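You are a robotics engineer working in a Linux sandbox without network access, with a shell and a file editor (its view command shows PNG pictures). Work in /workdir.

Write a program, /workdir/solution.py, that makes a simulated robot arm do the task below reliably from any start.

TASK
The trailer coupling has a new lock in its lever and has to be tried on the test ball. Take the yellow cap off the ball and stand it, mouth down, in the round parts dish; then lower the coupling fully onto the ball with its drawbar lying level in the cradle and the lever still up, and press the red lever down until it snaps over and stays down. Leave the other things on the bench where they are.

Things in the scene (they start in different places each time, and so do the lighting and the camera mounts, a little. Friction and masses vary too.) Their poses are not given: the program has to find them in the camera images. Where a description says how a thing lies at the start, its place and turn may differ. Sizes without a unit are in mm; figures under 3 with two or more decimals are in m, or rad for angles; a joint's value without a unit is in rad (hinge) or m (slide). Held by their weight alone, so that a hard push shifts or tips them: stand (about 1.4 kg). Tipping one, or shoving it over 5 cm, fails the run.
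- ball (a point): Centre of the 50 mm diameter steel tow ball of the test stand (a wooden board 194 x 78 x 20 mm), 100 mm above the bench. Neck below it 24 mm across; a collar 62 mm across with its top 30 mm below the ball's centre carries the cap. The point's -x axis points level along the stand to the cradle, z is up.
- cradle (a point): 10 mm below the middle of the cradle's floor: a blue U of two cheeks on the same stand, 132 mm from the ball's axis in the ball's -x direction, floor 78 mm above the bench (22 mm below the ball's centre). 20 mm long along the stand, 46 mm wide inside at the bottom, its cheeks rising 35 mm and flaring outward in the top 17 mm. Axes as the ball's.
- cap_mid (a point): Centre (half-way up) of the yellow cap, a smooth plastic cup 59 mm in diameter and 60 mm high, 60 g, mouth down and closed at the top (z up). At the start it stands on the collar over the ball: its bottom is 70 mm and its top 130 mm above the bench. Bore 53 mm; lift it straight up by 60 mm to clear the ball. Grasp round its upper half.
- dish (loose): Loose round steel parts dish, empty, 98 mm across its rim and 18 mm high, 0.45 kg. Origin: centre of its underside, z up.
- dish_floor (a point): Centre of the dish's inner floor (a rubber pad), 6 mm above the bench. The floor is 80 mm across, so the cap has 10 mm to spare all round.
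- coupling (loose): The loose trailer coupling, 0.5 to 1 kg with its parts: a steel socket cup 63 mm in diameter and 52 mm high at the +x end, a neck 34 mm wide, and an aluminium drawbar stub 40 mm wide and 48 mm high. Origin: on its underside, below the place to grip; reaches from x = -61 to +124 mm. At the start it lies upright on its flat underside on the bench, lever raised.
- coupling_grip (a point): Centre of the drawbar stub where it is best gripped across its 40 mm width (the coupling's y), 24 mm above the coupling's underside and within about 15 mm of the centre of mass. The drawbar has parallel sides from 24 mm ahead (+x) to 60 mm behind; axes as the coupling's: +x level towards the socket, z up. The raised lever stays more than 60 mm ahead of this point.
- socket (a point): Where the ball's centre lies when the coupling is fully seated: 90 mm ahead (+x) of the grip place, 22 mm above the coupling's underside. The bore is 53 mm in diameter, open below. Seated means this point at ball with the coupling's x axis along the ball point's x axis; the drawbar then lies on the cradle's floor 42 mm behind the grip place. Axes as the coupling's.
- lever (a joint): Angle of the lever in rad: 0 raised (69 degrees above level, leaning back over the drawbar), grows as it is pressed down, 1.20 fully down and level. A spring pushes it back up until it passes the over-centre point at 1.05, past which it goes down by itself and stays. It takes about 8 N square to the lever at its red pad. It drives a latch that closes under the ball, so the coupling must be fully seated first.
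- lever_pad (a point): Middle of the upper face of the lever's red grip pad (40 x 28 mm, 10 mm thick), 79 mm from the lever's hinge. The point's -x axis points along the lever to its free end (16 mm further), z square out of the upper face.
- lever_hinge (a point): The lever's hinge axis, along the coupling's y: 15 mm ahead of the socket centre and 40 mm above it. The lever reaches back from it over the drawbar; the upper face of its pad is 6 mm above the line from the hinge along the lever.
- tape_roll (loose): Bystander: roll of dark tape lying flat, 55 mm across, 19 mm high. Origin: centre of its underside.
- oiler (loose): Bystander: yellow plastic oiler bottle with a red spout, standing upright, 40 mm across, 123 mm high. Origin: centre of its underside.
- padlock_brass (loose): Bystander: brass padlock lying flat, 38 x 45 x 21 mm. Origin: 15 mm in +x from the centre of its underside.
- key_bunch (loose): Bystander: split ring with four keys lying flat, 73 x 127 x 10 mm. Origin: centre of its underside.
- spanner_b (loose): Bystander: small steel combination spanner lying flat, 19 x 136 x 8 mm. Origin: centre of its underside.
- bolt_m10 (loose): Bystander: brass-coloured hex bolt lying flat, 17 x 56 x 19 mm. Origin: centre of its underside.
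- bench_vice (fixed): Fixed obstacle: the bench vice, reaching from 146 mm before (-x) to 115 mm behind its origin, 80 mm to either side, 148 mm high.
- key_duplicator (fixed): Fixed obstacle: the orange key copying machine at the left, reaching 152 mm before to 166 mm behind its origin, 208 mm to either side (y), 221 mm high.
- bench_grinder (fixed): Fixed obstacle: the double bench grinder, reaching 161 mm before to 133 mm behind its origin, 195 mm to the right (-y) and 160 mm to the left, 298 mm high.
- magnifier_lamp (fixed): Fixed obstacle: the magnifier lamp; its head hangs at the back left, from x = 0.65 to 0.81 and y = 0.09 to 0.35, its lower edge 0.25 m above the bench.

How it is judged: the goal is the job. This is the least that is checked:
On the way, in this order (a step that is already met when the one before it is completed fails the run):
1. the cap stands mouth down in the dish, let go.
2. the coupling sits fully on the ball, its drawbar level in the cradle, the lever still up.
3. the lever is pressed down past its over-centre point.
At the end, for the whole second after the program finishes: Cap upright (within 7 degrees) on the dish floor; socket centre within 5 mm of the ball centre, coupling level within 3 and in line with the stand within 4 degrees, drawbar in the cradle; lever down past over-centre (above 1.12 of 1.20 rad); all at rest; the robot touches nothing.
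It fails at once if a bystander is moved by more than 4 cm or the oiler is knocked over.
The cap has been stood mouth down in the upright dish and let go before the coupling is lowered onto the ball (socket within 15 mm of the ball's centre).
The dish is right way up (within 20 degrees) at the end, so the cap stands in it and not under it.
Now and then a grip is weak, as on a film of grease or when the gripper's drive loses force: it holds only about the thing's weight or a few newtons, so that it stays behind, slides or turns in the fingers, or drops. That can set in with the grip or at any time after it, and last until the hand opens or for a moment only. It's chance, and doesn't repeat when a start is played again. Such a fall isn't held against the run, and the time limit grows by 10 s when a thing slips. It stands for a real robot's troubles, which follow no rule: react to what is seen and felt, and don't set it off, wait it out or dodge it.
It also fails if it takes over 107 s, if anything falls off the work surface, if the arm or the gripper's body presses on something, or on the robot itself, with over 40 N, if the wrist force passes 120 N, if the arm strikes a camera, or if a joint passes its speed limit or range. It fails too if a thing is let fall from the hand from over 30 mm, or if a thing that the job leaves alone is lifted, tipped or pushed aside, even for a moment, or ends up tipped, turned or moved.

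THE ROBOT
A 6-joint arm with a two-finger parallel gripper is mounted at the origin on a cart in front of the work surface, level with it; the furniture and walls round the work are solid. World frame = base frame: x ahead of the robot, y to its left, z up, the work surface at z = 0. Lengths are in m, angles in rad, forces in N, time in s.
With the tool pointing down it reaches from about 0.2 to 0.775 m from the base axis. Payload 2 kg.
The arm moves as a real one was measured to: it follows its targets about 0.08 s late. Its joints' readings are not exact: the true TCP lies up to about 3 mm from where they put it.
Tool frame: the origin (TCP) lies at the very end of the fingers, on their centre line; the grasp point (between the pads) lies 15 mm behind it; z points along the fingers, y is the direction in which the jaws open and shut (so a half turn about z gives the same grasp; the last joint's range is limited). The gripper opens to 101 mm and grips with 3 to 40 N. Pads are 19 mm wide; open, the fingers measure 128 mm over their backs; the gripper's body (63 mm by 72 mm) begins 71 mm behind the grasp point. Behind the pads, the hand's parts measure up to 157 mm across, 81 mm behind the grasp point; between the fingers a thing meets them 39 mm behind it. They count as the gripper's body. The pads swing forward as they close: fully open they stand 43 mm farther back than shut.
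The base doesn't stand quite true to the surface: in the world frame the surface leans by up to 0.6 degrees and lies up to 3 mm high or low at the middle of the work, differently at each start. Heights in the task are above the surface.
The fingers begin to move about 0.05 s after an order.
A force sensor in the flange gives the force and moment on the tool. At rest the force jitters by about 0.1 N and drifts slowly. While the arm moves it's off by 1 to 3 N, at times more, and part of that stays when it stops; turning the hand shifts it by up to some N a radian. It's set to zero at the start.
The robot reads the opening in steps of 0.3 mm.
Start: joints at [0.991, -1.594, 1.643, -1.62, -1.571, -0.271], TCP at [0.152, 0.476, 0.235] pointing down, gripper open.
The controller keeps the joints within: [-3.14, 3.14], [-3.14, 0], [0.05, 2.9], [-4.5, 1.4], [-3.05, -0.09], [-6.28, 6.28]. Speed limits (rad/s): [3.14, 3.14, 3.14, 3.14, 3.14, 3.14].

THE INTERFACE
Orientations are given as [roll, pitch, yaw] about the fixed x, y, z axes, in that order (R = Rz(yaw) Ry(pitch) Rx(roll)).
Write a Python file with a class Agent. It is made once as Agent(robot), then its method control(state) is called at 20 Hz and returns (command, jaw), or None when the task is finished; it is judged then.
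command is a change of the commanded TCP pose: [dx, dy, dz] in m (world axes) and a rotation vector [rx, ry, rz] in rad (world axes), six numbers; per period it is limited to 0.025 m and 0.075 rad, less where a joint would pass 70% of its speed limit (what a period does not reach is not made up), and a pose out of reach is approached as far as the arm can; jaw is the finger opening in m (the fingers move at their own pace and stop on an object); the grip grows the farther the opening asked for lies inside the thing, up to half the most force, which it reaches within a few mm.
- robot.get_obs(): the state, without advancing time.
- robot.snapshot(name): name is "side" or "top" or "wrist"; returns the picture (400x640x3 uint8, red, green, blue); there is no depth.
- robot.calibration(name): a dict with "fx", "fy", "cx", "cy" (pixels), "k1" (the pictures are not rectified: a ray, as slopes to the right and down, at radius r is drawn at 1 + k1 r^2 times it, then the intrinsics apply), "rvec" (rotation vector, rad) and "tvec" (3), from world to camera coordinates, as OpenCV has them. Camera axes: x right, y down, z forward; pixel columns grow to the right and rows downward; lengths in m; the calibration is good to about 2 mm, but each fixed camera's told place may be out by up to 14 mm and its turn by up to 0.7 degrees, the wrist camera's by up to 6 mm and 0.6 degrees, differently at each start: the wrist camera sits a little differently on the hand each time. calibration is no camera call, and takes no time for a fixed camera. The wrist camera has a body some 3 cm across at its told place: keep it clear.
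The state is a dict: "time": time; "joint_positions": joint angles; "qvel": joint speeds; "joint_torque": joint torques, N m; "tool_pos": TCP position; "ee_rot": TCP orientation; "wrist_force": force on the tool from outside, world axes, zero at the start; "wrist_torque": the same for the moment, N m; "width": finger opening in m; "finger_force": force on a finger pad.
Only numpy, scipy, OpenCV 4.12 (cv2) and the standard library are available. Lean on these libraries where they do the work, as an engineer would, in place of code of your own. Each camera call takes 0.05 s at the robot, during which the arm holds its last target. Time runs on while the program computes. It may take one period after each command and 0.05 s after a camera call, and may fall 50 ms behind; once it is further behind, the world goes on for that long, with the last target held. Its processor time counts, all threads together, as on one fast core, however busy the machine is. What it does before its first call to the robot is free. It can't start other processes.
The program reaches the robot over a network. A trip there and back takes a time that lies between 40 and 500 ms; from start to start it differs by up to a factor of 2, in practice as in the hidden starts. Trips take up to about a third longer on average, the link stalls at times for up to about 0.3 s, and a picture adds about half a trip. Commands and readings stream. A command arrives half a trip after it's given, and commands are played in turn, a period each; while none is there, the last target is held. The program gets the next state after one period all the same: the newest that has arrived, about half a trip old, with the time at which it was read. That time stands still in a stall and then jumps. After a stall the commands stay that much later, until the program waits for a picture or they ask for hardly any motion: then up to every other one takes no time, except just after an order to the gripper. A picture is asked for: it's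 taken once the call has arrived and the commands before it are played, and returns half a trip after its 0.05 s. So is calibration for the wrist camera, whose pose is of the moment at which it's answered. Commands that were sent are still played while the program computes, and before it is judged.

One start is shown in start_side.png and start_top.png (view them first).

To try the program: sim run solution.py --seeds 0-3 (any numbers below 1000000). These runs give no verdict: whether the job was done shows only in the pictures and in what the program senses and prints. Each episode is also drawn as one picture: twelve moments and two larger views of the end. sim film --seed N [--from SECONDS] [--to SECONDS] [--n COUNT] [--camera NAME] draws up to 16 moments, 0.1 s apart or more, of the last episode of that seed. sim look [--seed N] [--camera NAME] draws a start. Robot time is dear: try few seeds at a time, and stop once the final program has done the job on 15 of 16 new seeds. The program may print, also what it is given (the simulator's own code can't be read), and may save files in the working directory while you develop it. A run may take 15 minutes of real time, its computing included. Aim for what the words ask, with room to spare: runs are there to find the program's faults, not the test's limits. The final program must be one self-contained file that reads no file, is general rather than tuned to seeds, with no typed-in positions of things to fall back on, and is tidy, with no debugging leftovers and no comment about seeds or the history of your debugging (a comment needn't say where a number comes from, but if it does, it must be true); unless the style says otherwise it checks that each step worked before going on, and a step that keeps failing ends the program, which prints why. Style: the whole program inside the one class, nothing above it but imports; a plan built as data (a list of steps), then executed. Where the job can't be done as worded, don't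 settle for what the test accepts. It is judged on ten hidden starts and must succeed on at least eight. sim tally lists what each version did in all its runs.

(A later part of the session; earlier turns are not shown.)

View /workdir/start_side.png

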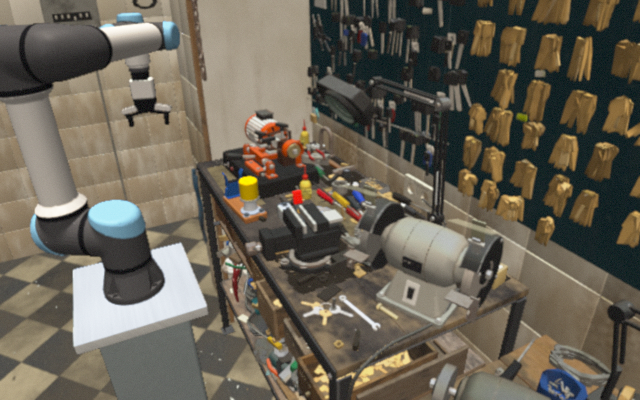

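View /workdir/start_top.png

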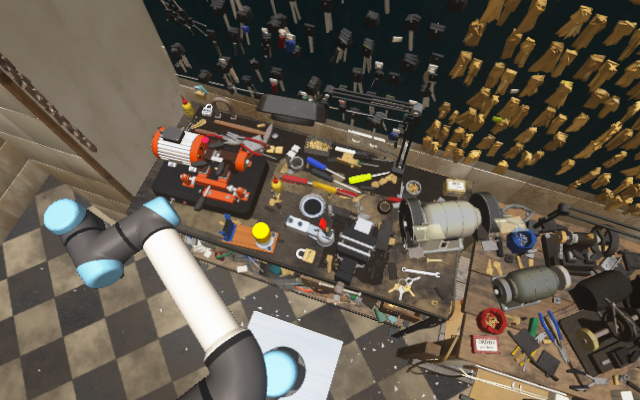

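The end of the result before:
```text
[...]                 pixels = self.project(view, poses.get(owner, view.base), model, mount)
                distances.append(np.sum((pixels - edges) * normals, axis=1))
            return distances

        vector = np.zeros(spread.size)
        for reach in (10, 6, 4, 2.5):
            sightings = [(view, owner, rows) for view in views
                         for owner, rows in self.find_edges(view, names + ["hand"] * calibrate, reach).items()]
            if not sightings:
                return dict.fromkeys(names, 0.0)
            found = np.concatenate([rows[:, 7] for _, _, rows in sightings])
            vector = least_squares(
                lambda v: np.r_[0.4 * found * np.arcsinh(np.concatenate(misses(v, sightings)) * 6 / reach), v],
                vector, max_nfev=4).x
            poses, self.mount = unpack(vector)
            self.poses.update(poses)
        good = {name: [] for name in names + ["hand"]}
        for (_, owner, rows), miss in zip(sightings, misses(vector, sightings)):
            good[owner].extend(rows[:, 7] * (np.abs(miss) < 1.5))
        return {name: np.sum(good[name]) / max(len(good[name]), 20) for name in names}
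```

```bash
cd /workdir; python3 -c "
import pickle;print('\n'.join(pickle.load(open('data/r7.pk','rb'))['ev']))" | sed -n '/== find cap/,$p' | grep -v match| head -62; python3 dev/tr.py 7 12.6 14.6 2; python3 dev/vw.py 7 14 20
```

View /workdir/m.png

```text
7.8 == find cap
11.1   fit cap 0.93 [370.6, 224.2, 70.6, 0.1, -0.0, -81.9] d [0.2, -0.1, -0.5, 0.0, -0.0, 3.8]
11.1 == pick cap
14.3 !! FAIL the cap has slipped out of the fingers
15.4 == find cap
16.2   fit cap 0.36 [371.1, 222.3, 118.8, -0.0, -0.0, -81.3] d [1.9, 0.5, 0.0, -0.0, 0.0, 0.6]
19.5   fit cap 0.97 [371.8, 224.3, 70.3, 0.2, -1.0, -5.3] d [-0.2, 3.3, 20.3, 0.2, -1.0, -5.3]
19.5 == pick cap
25.8   fit cap 0.98 [371.9, 224.3, 170.4, 0.2, -1.0, -5.4] d [0.0, 0.0, 2.6, 0.0, 0.1, -0.0]
25.8 == place cap
29.3   fit cap 0.97 [578.7, 140.7, 57.3, 0.0, -0.0, 84.7] d [0.1, -0.3, 0.7, -0.0, -0.0, -0.0]
33.2 == check cap
34.1   fit cap 0.9 [579.2, 140.3, 6.4, -0.0, -0.0, 76.5] d [-0.3, -0.8, -0.2, -0.0, -0.0, -8.2]
34.1   fit dish 0.92 [578.4, 140.6, 0.5, 0.1, 0.1, 6.3] d [0.1, -0.0, -0.1, 0.0, 0.0, 2.9]
34.1 == find coupling
36.3   fit coupling 0.94 [454.0, 96.3, 1.4, 0.2, 0.1, -69.4] d [-0.3, 0.1, 0.2, 0.0, 0.0, 0.0]
36.3 == find stand
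37.9   fit stand 0.93 [371.5, 224.7, 2.1, 0.0, 0.1, -94.1] d [0.2, 0.2, 0.4, 0.0, 0.0, 0.1]
37.9 == pick coupling
42.3   fit coupling 0.92 [452.9, 96.8, 15.5, -0.1, 0.5, -69.4] d [-0.4, -0.0, -0.2, -0.1, 0.4, 0.1]
42.3 == seat coupling
45.0   fit coupling 0.96 [377.4, 314.3, 139.4, -0.2, 0.3, -94.0] d [-0.2, 0.0, -0.2, -0.1, 0.2, 0.1]
46.9 !! FAIL the coupling has slipped out of the fingers
47.9 == check seat
48.9   fit coupling 0.93 [377.6, 312.2, 80.2, 0.2, -0.1, -93.9] d [2.1, -0.1, -0.0, 0.2, -0.3, 0.2]
48.9   fit stand 0.83 [371.6, 218.8, 2.2, 0.0, 0.1, -93.9] d [5.8, 0.5, 0.1, 0.0, 0.0, 0.2]
48.9   fit coupling 0.91 [377.6, 312.2, 80.2, 0.2, -0.2, -93.9] d [0.0, 0.0, -0.0, 0.0, -0.0, -0.0]
48.9   fit stand 0.94 [371.9, 224.0, 2.3, 0.0, 0.1, -93.9] d [-5.2, -0.0, 0.1, 0.0, -0.0, -0.0]
48.9 == press lever
54.8 == check lever
55.8   fit coupling 0.94 [377.5, 312.2, 79.8, 0.1, -0.2, -93.9] d [1.5, -0.5, -0.7, 0.0, -0.3, 0.0]
55.8   fit stand 0.95 [371.8, 224.0, 2.4, 0.0, 0.1, -94.0] d [-0.0, -0.0, 0.1, 0.0, -0.0, -0.0]
55.8   fit coupling 0.92 [377.4, 312.2, 79.7, 0.0, -0.2, -93.9] d [0.0, -0.0, -0.1, -0.0, -0.0, 0.0]
55.8   fit stand 0.78 [371.3, 215.6, 2.4, 0.0, 0.1, -93.9] d [8.4, 0.0, 0.1, 0.0, 0.0, 0.1]
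55.8 !! FAIL the coupling is not seated
56.2 == check seat
57.1   fit coupling 0.91 [377.6, 312.2, 79.6, 0.1, -0.1, -93.9] d [-7.0, -0.3, -1.0, 0.1, -0.2, -0.0]
57.1   fit stand 0.95 [371.9, 224.4, 2.5, 0.0, 0.1, -94.0] d [-8.8, -0.1, 0.1, 0.0, -0.0, -0.1]
57.1   fit coupling 0.94 [377.6, 312.2, 79.5, 0.2, -0.2, -93.9] d [0.1, -0.0, -0.1, 0.0, -0.1, -0.0]
57.1   fit stand 0.94 [371.9, 224.4, 2.5, 0.0, 0.1, -94.0] d [0.0, 0.0, 0.1, 0.0, -0.0, 0.0]
57.1 !! FAIL the lever is down
57.5 == find coupling
58.3   fit coupling 0.92 [377.6, 312.2, 79.5, 0.1, -0.2, -93.9] d [-0.1, 0.0, -0.1, -0.0, -0.0, 0.0]
58.3 == find stand
59.2   fit stand 0.97 [371.8, 224.3, 2.5, 0.0, 0.1, -94.0] d [0.1, -0.1, -0.0, 0.0, -0.0, -0.1]
59.2 == pick coupling
59.2 !! FAIL the lever is down, so the coupling may be latched
59.6 == find coupling
60.5   fit coupling 0.9 [377.6, 312.1, 79.6, 0.1, -0.2, -93.9] d [0.1, -0.0, 0.1, -0.0, -0.0, 0.0]
60.5 == find stand
61.5   fit stand 0.92 [371.8, 224.3, 2.5, 0.0, 0.1, -94.0] d [0.0, -0.0, 0.0, 0.0, -0.0, -0.0]
61.5 == pick coupling
61.5 !! FAIL the lever is down, so the coupling may be latched
61.9 == find coupling
62.8   fit coupling 0.9 [377.6, 312.2, 79.5, 0.1, -0.2, -93.9] d [-0.0, -0.0, -0.0, -0.0, -0.0, -0.0]
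62.8 == find stand
63.7   fit stand 0.95 [371.8, 224.3, 2.5, 0.0, 0.1, -94.0] d [-0.0, -0.0, -0.0, 0.0, -0.0, 0.0]
63.7 == pick coupling
63.7 !! FAIL the lever is down, so the coupling may be latched
64.0 == find coupling
64.9   fit coupling 0.93 [377.6, 312.2, 79.4, 0.1, -0.2, -93.9] d [-0.0, 0.0, -0.1, -0.0, 0.0, 0.0]
64.9 == find stand
12.65 pick cap [370.6 224.2  92.9] tz 84.9 F [-0.8  0.9  0.5] M [ 1.2 -0.1  1.3] w 75.0/75 ff 0.0
12.75 pick cap [370.7 224.2  91.7] tz 80.9 F [-0.4  0.8  0.8] M [3.4 1.6 0.9] w 75.0/75 ff 0.0
12.85 pick cap [370.6 224.2  87.9] tz 80.9 F [-0.5  1.0 -0.2] M [ 0.1  1.3 -0.9] w 75.0/75 ff 0.0
12.94 pick cap [370.6 224.2  84.3] tz 80.9 F [-1.2  0.6  0.6] M [3.4 1.7 0.8] w 75.0/75 ff 0.0
13.05 pick cap [370.5 224.2  81.2] tz 80.9 F [-0.6  0.7  0.1] M [3.2 4.1 2.0] w 75.0/75 ff 0.0
13.14 pick cap [370.6 224.2  80.9] tz 80.9 F [-0.6  0.6  0.4] M [2.9 2.2 1.7] w 75.0/45 ff 0.0
13.25 pick cap [370.6 224.2  80.9] tz 80.9 F [-0.5  0.6  0.6] M [ 3.0  1.1 -0.1] w 75.0/45 ff 0.0
13.34 pick cap [370.6 224.2  80.9] tz 80.9 F [-0.6  0.4  0.6] M [1.5 2.4 0.8] w 75.0/45 ff 0.0
13.45 pick cap [370.6 224.2  80.9] tz 80.9 F [-0.5  0.4  0.5] M [ 2.5  1.2 -0.1] w 63.6/45 ff 0.0
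13.54 pick cap [370.9 224.3  81.3] tz 80.9 F [-1.8 -0.3  6.3] M [-9.2 35.9  0.6] w 58.8/45 ff 19.2
13.65 pick cap [370.9 224.3  81.3] tz 81.8 F [-1.6 -0.1  6.7] M [-8.6 32.4  0.7] w 58.8/45 ff 19.2
13.75 pick cap [370.9 224.3  81.3] tz 88.2 F [-1.7  0.2  6.5] M [-7.6 32.7 -0.7] w 58.8/45 ff 19.2
13.85 pick cap [370.9 224.3  81.3] tz 100.3 F [-0.5  0.3  3.9] M [ 1.0 -0.1  1.2] w 58.8/45 ff 19.8
13.95 pick cap [370.4 224.1  83.2] tz 116.3 F [-1.0  0.2 -2.1] M [0.1 1.4 0.1] w 58.8/45 ff 21.5
14.03 pick cap [370.4 224.1  89.3] tz 134.1 F [-0.4  0.1 -2.0] M [ 0.8 -0.2 -1.9] w 58.8/45 ff 21.5
14.15 pick cap [370.5 224.2 104.1] tz 151.3 F [-0.8  0.3 -0.7] M [ 0.5  0.2 -1.4] w 58.5/45 ff 21.6
14.24 pick cap [370.6 224.2 119.2] tz 165.6 F [-0.9 -0.3 -1.5] M [-18.7  -4.9   0.6] w 56.2/45 ff 15.8
14.35 pick cap [370.7 224.2 138.4] tz 171.0 F [-0.2 -0.1 -1.1] M [-0.5  0.6 -0.5] w 50.3/66 ff 0.0
14.45 pick cap [370.8 224.2 155.0] tz 171.0 F [-0.7  0.3 -1.6] M [-0.1  0.2  0.9] w 44.9/66 ff 0.0
14.55 pick cap [370.9 224.3 167.9] tz 171.0 F [-0.2  0.9  0.6] M [-1.8 -0.8 -0.5] w 44.9/66 ff 0.0
```

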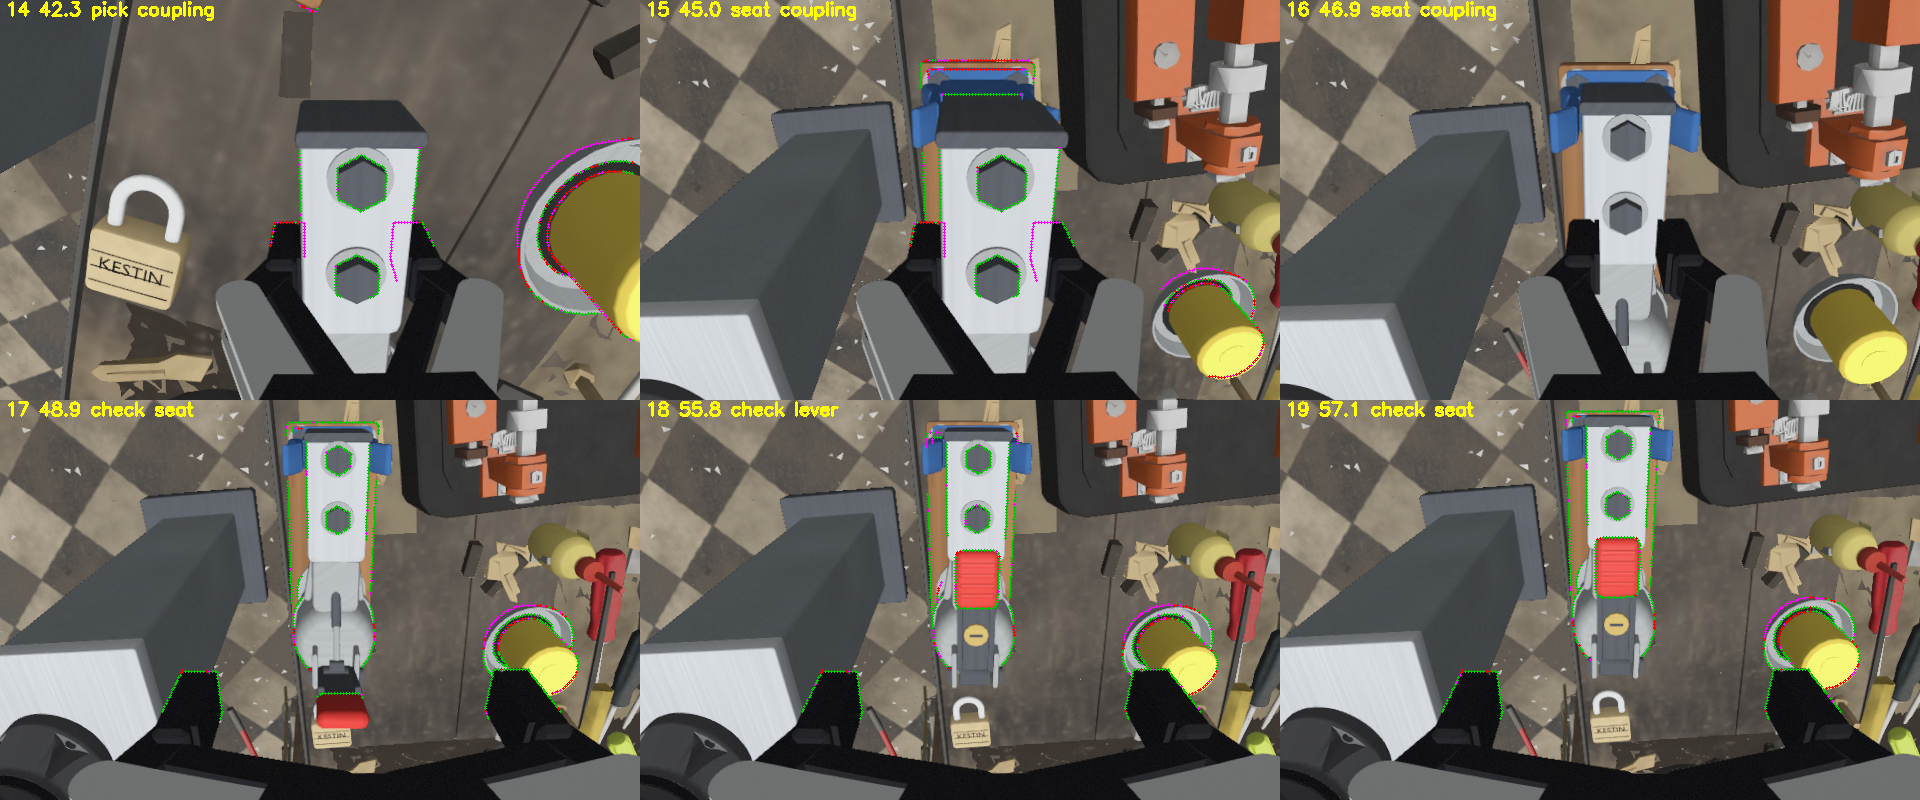

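```bash
cd /workdir; PYTHONPATH=dev python3 - <<'E'
from ed import *
repl('        for _ in range(2):  # each','        if not found:\n            self.poses["coupling"], self','''        found = self.fit([view], {"coupling": self.ON_STAND})["coupling"] > self.GOOD_FIT
        # Little of the stand shows now, so a wide look for its edges comes only after a close one fails.
        if self.fit([view], {"stand": self.AT_KNOWN_HEIGHT}, reaches=(3, 2.5))["stand"] < 0.85:
            self.fit([view], {"stand": self.AT_KNOWN_HEIGHT})
''')
rep('def fit(self, views, spreads, calibrate=False):\n        """Refine the poses of the named things; return the share of each outline that fits."""','''def fit(self, views, spreads, calibrate=False, reaches=(10, 6, 4, 2.5)):
        """Refine the poses of the named things; return the share of each outline that fits.

        Each round looks for edges within its reach, in pixels, of the outlines fitted so far.
        """''')
rep('for reach in (10, 6, 4, 2.5):','for reach in reaches:')
rep('''        matches = sorted((self.match(name, views, self.SEARCH_AREA, height) for height in heights), key=lambda found: -found[0])
''','''        matches = [self.match(name, views, self.SEARCH_AREA, height) for height in heights]
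        matches.sort(key=lambda found: -found[0])
''')
rep('''            share = self.fit(views, {name: spread})[name]
            if share <= self.SURE_FIT or results:
                share = self.fit(views, {name: spread})[name]
''','''            share = self.fit(views, {name: spread}, reaches=(10, 10, 6, 4, 2.5))[name]
''')
rep('''        """Fit from one guess after another, keep the best and return its share."""''','''        """Fit from one guess after another until one is sure; keep the best and return its share."""''')
save()
E
cat > dev/o7.py <<'E'
import sys,glob;sys.path.insert(0,'dev')
from off import *
for fn in sorted(glob.glob('data/r*.pk')):
    d=pickle.load(open(fn,'rb'));a=mk(d);o=[]
    for i,v in enumerate(d['V']):
        F=[f for f in d['F'] if i in f[0]]
        if not F: continue
        f=F[0];a.poses=dict(f[1]);a.mount=f[3]
        if v.step in('check seat','check lever'):
            a.poses['stand']=[g for g in d['F'] if d['V'][g[0][0]].step=='find stand'][0][2]['stand']
            def la(*x):
                return v
                yield
            a.look_at=la
            try: list(a.inspect_coupling(0 if v.step=='check seat' else 1.2));r='ok'
            except a.StepFailed as e: r=str(e)
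            off=np.linalg.inv(a.seat_pose())@a.poses['coupling'];o.append(f'{r} {a.socket_error()*1e3:.1f}mm {np.degrees(a.tilt(off)):.1f}d')
    if o: print(fn,*o,sep=' | ')
d=pickle.load(open('data/bad0.pk','rb'));a=mk(d);a.poses=dict(d['F'][-1][2]);a.mount=d['F'][-1][3];print(a.search('coupling',[d['V'][12]]),show(a.poses['coupling']))
E
OMP_NUM_THREADS=1 python3 dev/o7.py
```

```text
data/r1.pk | ok 1.8mm 0.9d | ok 1.5mm 0.9d
data/r100.pk | ok 1.8mm 0.3d | ok 1.2mm 0.5d
data/r101.pk | ok 2.5mm 0.6d | ok 1.9mm 0.8d
data/r102.pk | ok 0.5mm 0.4d | ok 0.7mm 0.4d
data/r103.pk | ok 2.3mm 0.5d | ok 1.4mm 0.4d
data/r104.pk | ok 0.5mm 0.3d | ok 1.1mm 0.6d
data/r105.pk | ok 0.5mm 0.4d | ok 0.9mm 0.6d
data/r106.pk | ok 2.2mm 0.2d | ok 1.8mm 0.2d
data/r107.pk | ok 2.4mm 0.7d | ok 1.7mm 0.5d
data/r108.pk | ok 0.7mm 0.5d | ok 1.2mm 0.4d
data/r109.pk | ok 2.8mm 0.8d | ok 2.3mm 0.7d
data/r17.pk | ok 0.6mm 0.1d | ok 0.7mm 0.3d
data/r19.pk | ok 0.5mm 0.3d | ok 0.8mm 0.2d
data/r24.pk | ok 1.1mm 0.4d | ok 0.8mm 0.2d
data/r38.pk | ok 1.3mm 0.7d | ok 0.7mm 0.8d
data/r41.pk | ok 1.1mm 1.0d | ok 0.8mm 1.0d
data/r48.pk | ok 0.2mm 1.0d | ok 0.6mm 1.1d
data/r7.pk | ok 1.5mm 0.3d | ok 1.4mm 0.3d | the lever is down 1.7mm 0.3d
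data/r8.pk | the coupling is not seated 0.2mm 0.0d | ok 0.3mm 0.5d | ok 0.5mm 0.8d
0.7911111111111111 [385.2 299.3  89.7  -0.3 -12.1 -94.3]
```

```bash
cd /workdir; md5sum solution.py; sim run solution.py --seeds 2000-2007 | tee f1.txt | grep -v 'printed'; sim run solution.py --seeds 2008-2015 | tee f2.txt | grep -v 'printed'
```

```text
d7b0fce65aaba0d34b677425799276d8  solution.py
seed 2000: ran (49.53 s, 0.82 s of it while the program computed)
  peaks (forces smoothed over 0.04 s; joint_speed as a share of its limit): {'wrist_N': 33.1, 'joint_speed': 0.45}
    Done after 48.2 s.
seed 2001: ran (46.83 s, 0.86 s of it while the program computed)
  peaks (forces smoothed over 0.04 s; joint_speed as a share of its limit): {'wrist_N': 19.09, 'joint_speed': 0.45}
    Done after 45.5 s.
seed 2002: ran (46.32 s, 0.94 s of it while the program computed)
  peaks (forces smoothed over 0.04 s; joint_speed as a share of its limit): {'wrist_N': 20.19, 'joint_speed': 0.47}
    Done after 44.9 s.
seed 2003: ran (49.36 s, 0.88 s of it while the program computed)
  peaks (forces smoothed over 0.04 s; joint_speed as a share of its limit): {'wrist_N': 22.17, 'joint_speed': 0.5}
    Done after 48.0 s.
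seed 2004: ran (49.32 s, 0.78 s of it while the program computed)
  peaks (forces smoothed over 0.04 s; joint_speed as a share of its limit): {'wrist_N': 28.18, 'joint_speed': 0.43}
    Done after 48.0 s.
seed 2005: ran (50.39 s, 0.9 s of it while the program computed)
  peaks (forces smoothed over 0.04 s; joint_speed as a share of its limit): {'wrist_N': 20.22, 'joint_speed': 0.47}
    Done after 49.0 s.
seed 2006: ran (48.1 s, 0.9 s of it while the program computed)
  peaks (forces smoothed over 0.04 s; joint_speed as a share of its limit): {'wrist_N': 13.95, 'joint_speed': 0.52}
    Done after 46.7 s.
seed 2007: ran (47.22 s, 0.82 s of it while the program computed)
  peaks (forces smoothed over 0.04 s; joint_speed as a share of its limit): {'wrist_N': 14.31, 'joint_speed': 0.45}
    Done after 45.9 s.
seed 2000 drawn, picture: /workdir/pics/film_38_2000.png
seed 2001 drawn, picture: /workdir/pics/film_38_2001.png
seed 2002 drawn, picture: /workdir/pics/film_38_2002.png
seed 2003 drawn, picture: /workdir/pics/film_38_2003.png
seed 2004 drawn, picture: /workdir/pics/film_38_2004.png
seed 2005 drawn, picture: /workdir/pics/film_38_2005.png
seed 2006 drawn, picture: /workdir/pics/film_38_2006.png
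seed 2007 drawn, picture: /workdir/pics/film_38_2007.png
8 run
seed 2008: ran (50.85 s, 0.8 s of it while the program computed)
  peaks (forces smoothed over 0.04 s; joint_speed as a share of its limit): {'wrist_N': 20.07, 'joint_speed': 0.45}
    Done after 49.5 s.
seed 2009: ran (49.93 s, 0.9 s of it while the program computed)
  peaks (forces smoothed over 0.04 s; joint_speed as a share of its limit): {'wrist_N': 23.72, 'joint_speed': 0.5}
    Done after 48.5 s.
seed 2010: ran (50.17 s, 0.83 s of it while the program computed)
  peaks (forces smoothed over 0.04 s; joint_speed as a share of its limit): {'wrist_N': 32.68, 'joint_speed': 0.55}
    Done after 48.8 s.
seed 2011: ran (47.74 s, 0.92 s of it while the program computed)
  peaks (forces smoothed over 0.04 s; joint_speed as a share of its limit): {'wrist_N': 19.42, 'joint_speed': 0.46}
    Done after 46.4 s.
seed 2012: ran (47.8 s, 0.91 s of it while the program computed)
  peaks (forces smoothed over 0.04 s; joint_speed as a share of its limit): {'wrist_N': 13.88, 'joint_speed': 0.45}
    Done after 46.4 s.
seed 2013: ran (46.89 s, 0.78 s of it while the program computed)
  peaks (forces smoothed over 0.04 s; joint_speed as a share of its limit): {'wrist_N': 18.96, 'joint_speed': 0.47}
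    Done after 45.5 s.
seed 2014: ran (44.63 s, 0.8 s of it while the program computed)
  peaks (forces smoothed over 0.04 s; joint_speed as a share of its limit): {'wrist_N': 14.66, 'joint_speed': 0.44}
    Done after 43.2 s.
seed 2015: ran (48.83 s, 0.8 s of it while the program computed)
  peaks (forces smoothed over 0.04 s; joint_speed as a share of its limit): {'wrist_N': 37.56, 'joint_speed': 0.48}
    Done after 47.5 s.
seed 2008 drawn, picture: /workdir/pics/film_46_2008.png
seed 2009 drawn, picture: /workdir/pics/film_46_2009.png
seed 2010 drawn, picture: /workdir/pics/film_46_2010.png
seed 2011 drawn, picture: /workdir/pics/film_46_2011.png
seed 2012 drawn, picture: /workdir/pics/film_46_2012.png
seed 2013 drawn, picture: /workdir/pics/film_46_2013.png
seed 2014 drawn, picture: /workdir/pics/film_46_2014.png
seed 2015 drawn, picture: /workdir/pics/film_46_2015.png
8 run
```

```bash
cd /workdir; for s in $(seq 2000 2015); do sim film --seed $s --camera top --n 2 | awk '{print $NF}'; done > fl.txt; python3 - <<'E'
import cv2,glob,numpy as np
F=[cv2.imread(glob.glob(f'pics/film_*_{s}.png')[0]) for s in range(2000,2016)]
ims=[cv2.resize(f[675:,:600],(480,360)) for f in F]
g=lambda x:((x/255.)**.7*255).astype(np.uint8)
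cv2.imwrite('m.png',g(np.vstack([np.hstack(ims[i:i+4]) for i in range(0,16,4)])))
P=[cv2.imread(l.strip()) for l in open('fl.txt')];print(P[0].shape);cv2.imwrite('m2.png',P[0])
E
```

View /workdir/m.png

View /workdir/m2.png

```text
(450, 1200, 3)
```

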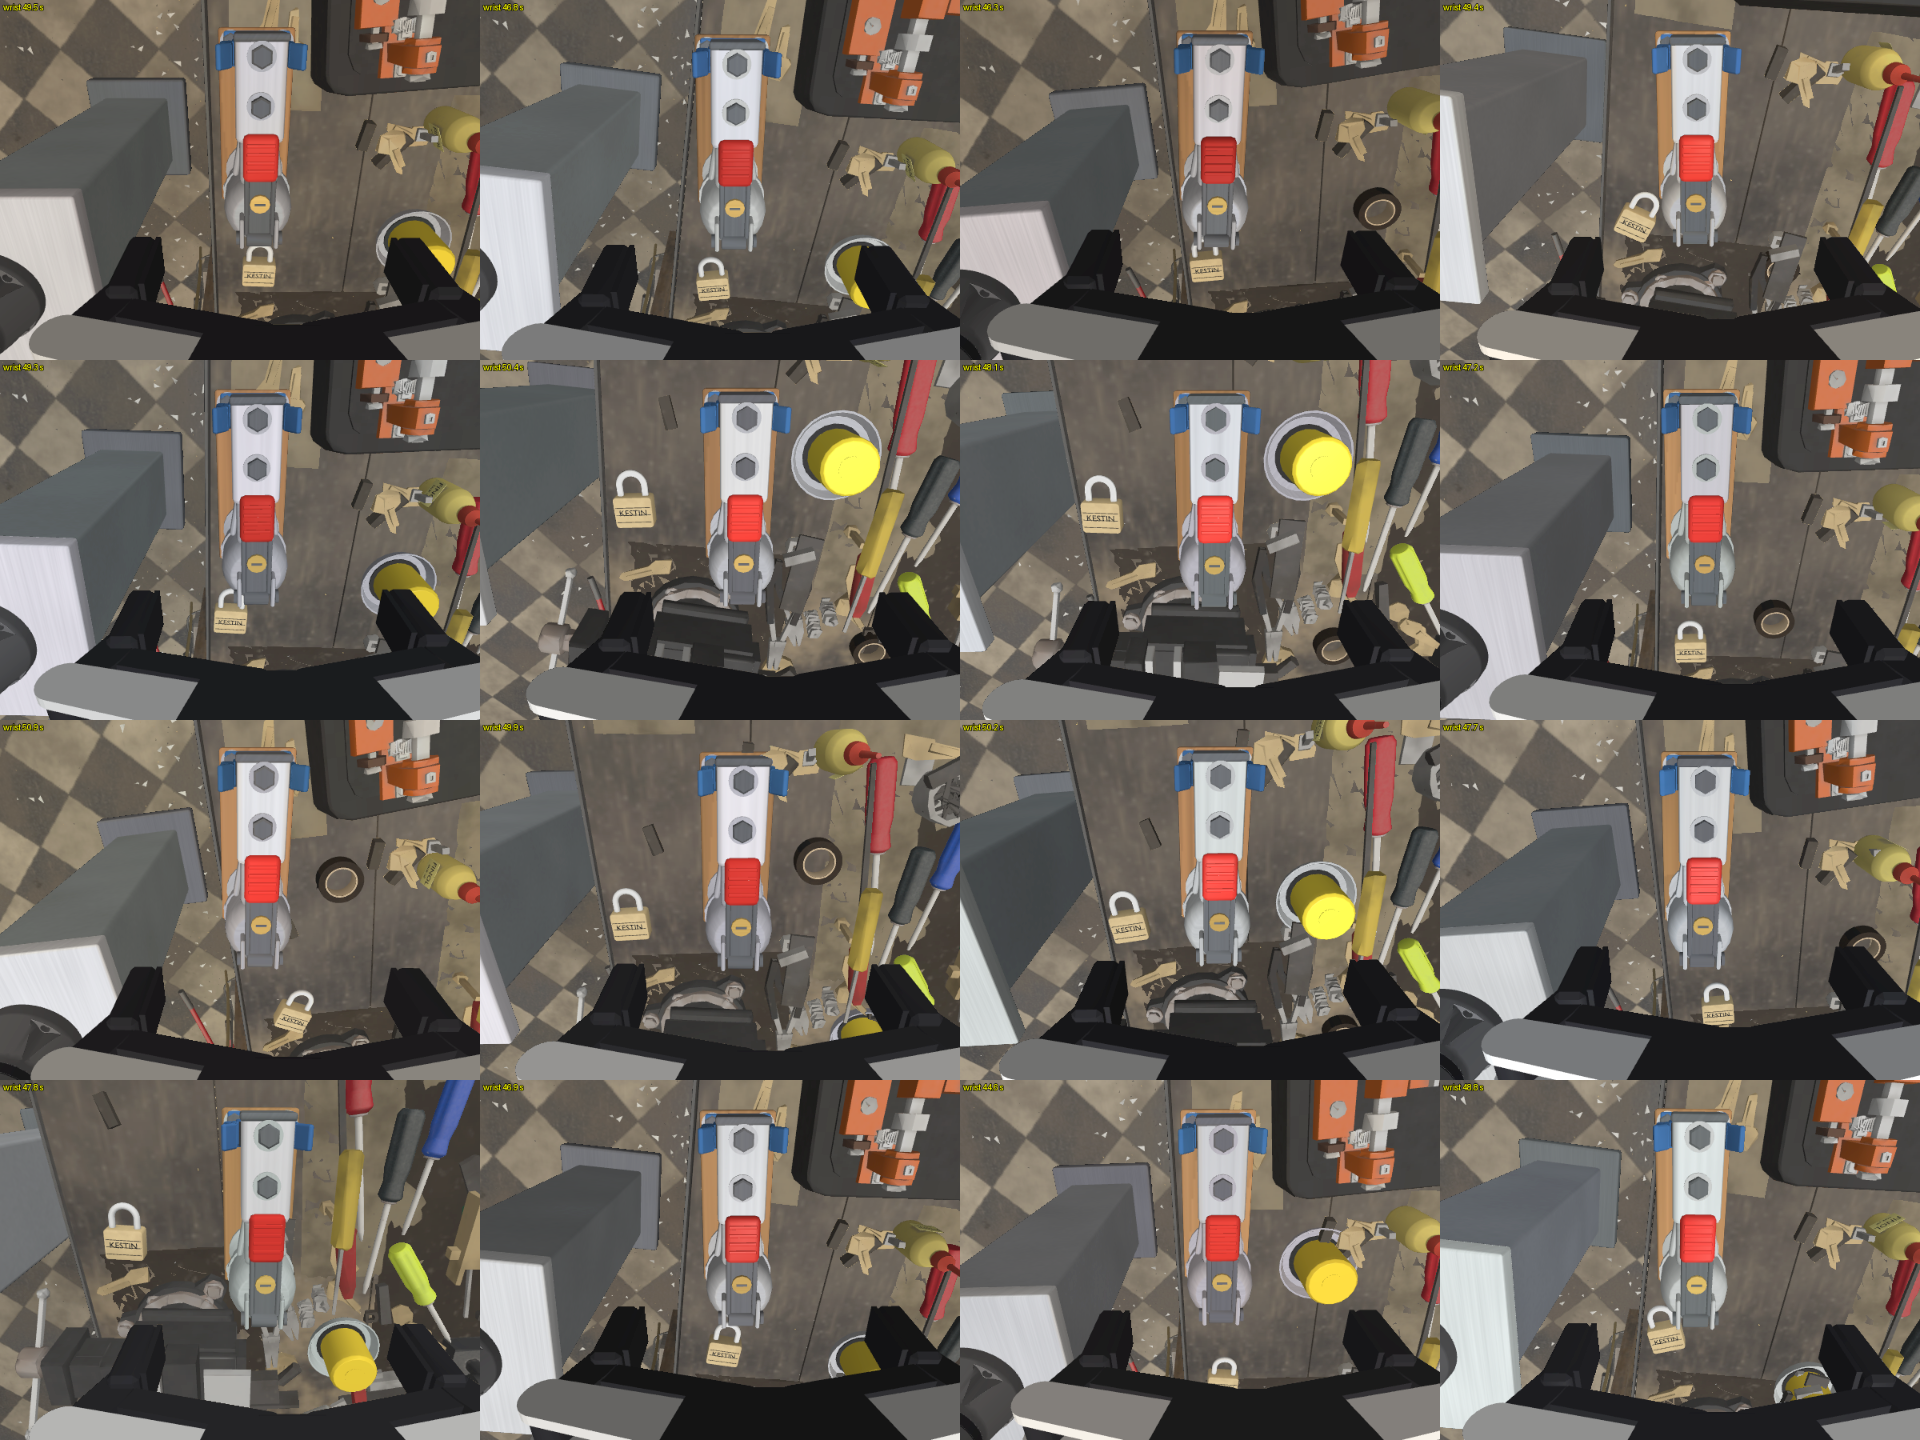

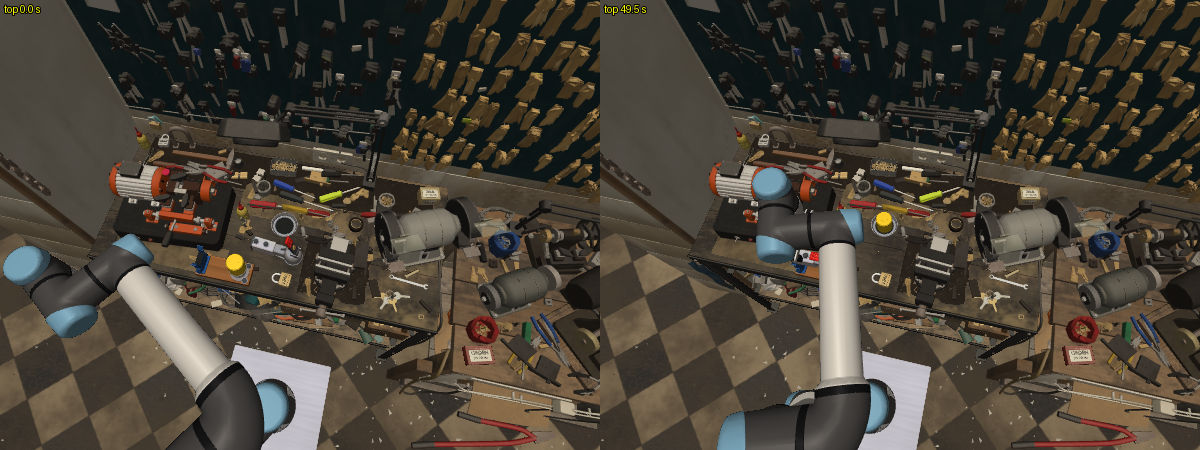

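```bash
cd /workdir; for s in $(seq 2000 2015); do cp $(sim film --seed $s --camera top --n 2 | awk '{print $NF}') data/t$s.png; cp $(sim film --seed $s --camera side --n 2 | awk '{print $NF}') data/s$s.png; done; python3 - <<'E'
import cv2,numpy as np
T=[]
for s in range(2000,2016):
    o=[]
    for c,(y,x) in (('t',(180,215)),('s',(165,205))):
        im=cv2.imread(f'data/{c}{s}.png');a,b=im[:,:600],im[:,600:];m=np.abs(a.astype(int)-b).max(2)>25
        e=((b/255.)**.7*255).astype(np.uint8);e[m]=e[m]//2+np.array([127,0,127],np.uint8)
        o.append(cv2.resize(e[y:y+115,x:x+190],None,fx=2.5,fy=2.1,interpolation=cv2.INTER_CUBIC))
    T.append(np.vstack(o))
cv2.imwrite('m.png',np.vstack([np.hstack(T[i:i+4]) for i in range(0,16,4)]))
E
sim tally | tail -25; md5sum solution.py; grep -n 'seed\|open(' solution.py
```

View /workdir/m.png

```text
versions 1-3: 4 runs
version 4, dev/t.py: 1 runs, on seeds 0; peak wrist force 122 N, highest fall 0 mm, largest shift of a thing to be left alone 0 mm
version 5, dev/t.py: 2 runs, on seeds 0-1; peak wrist force 32 N, highest fall 0 mm, largest shift of a thing to be left alone 0 mm
version 6, dev/t.py: 6 runs, on seeds 3,17,19,24,38,41; peak wrist force 27 N, highest fall 0 mm, largest shift of a thing to be left alone 0 mm
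version 7, dev/t.py: 1 runs, on seeds 3; peak wrist force 12 N, highest fall 776 mm, largest shift of a thing to be left alone 0 mm
version 8, dev/t.py: 1 runs, on seeds 0; peak wrist force 15 N, highest fall 72 mm, largest shift of a thing to be left alone 0 mm
version 9, dev/t.py: 1 runs, on seeds 5; peak wrist force 15 N, highest fall 38 mm, largest shift of a thing to be left alone 0 mm
version 10, dev/t.py: 10 runs, on seeds 100-109; peak wrist force 26 N, highest fall 0 mm, largest shift of a thing to be left alone 0 mm
version 11, dev/t.py: 1 runs, on seeds 7; peak wrist force 100 N, highest fall 27 mm, largest shift of a thing to be left alone 0 mm
version 12, dev/t.py: 1 runs, on seeds 8; peak wrist force 23 N, highest fall 6 mm, largest shift of a thing to be left alone 0 mm
version 13, dev/t.py: 1 runs, on seeds 7; peak wrist force 15 N, highest fall 31 mm, largest shift of a thing to be left alone 0 mm
version 14, dev/t.py: 1 runs, on seeds 48; peak wrist force 15 N, highest fall 0 mm, largest shift of a thing to be left alone 0 mm
version 15, solution.py as it stands: 16 runs, on seeds 2000-2015; peak wrist force 38 N, highest fall 0 mm, largest shift of a thing to be left alone 0 mm
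d7b0fce65aaba0d34b677425799276d8  solution.py
```

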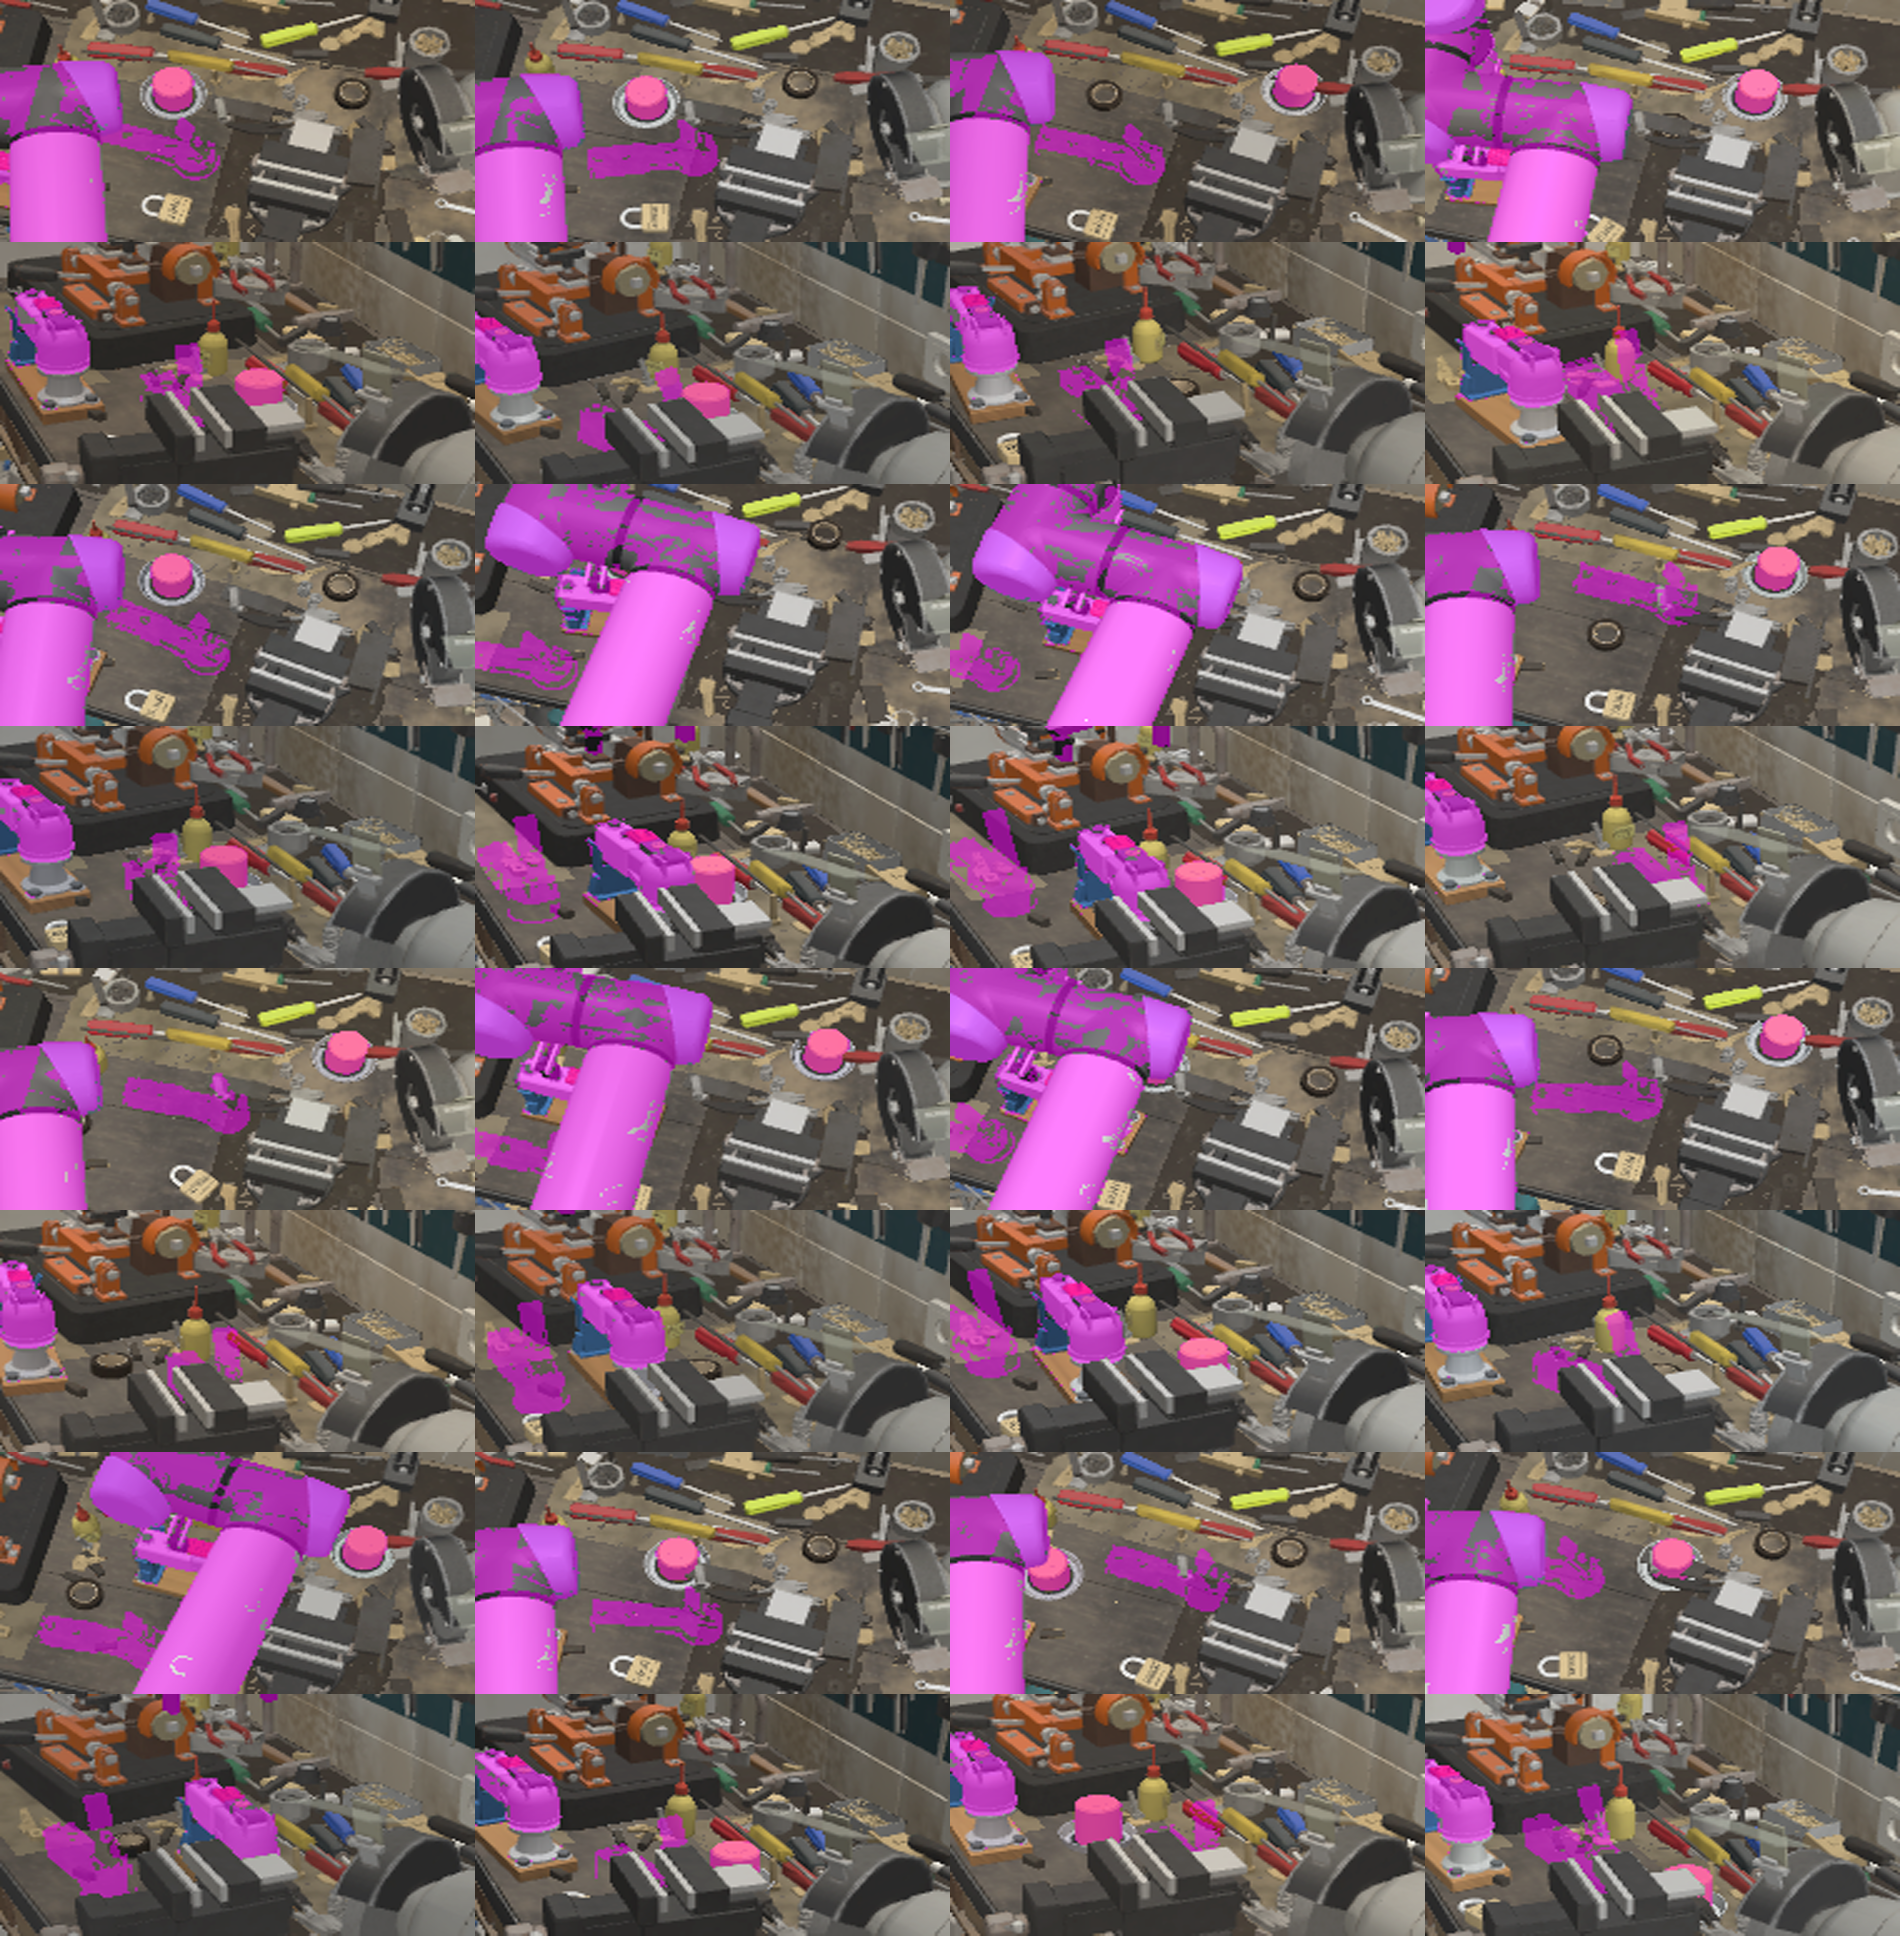

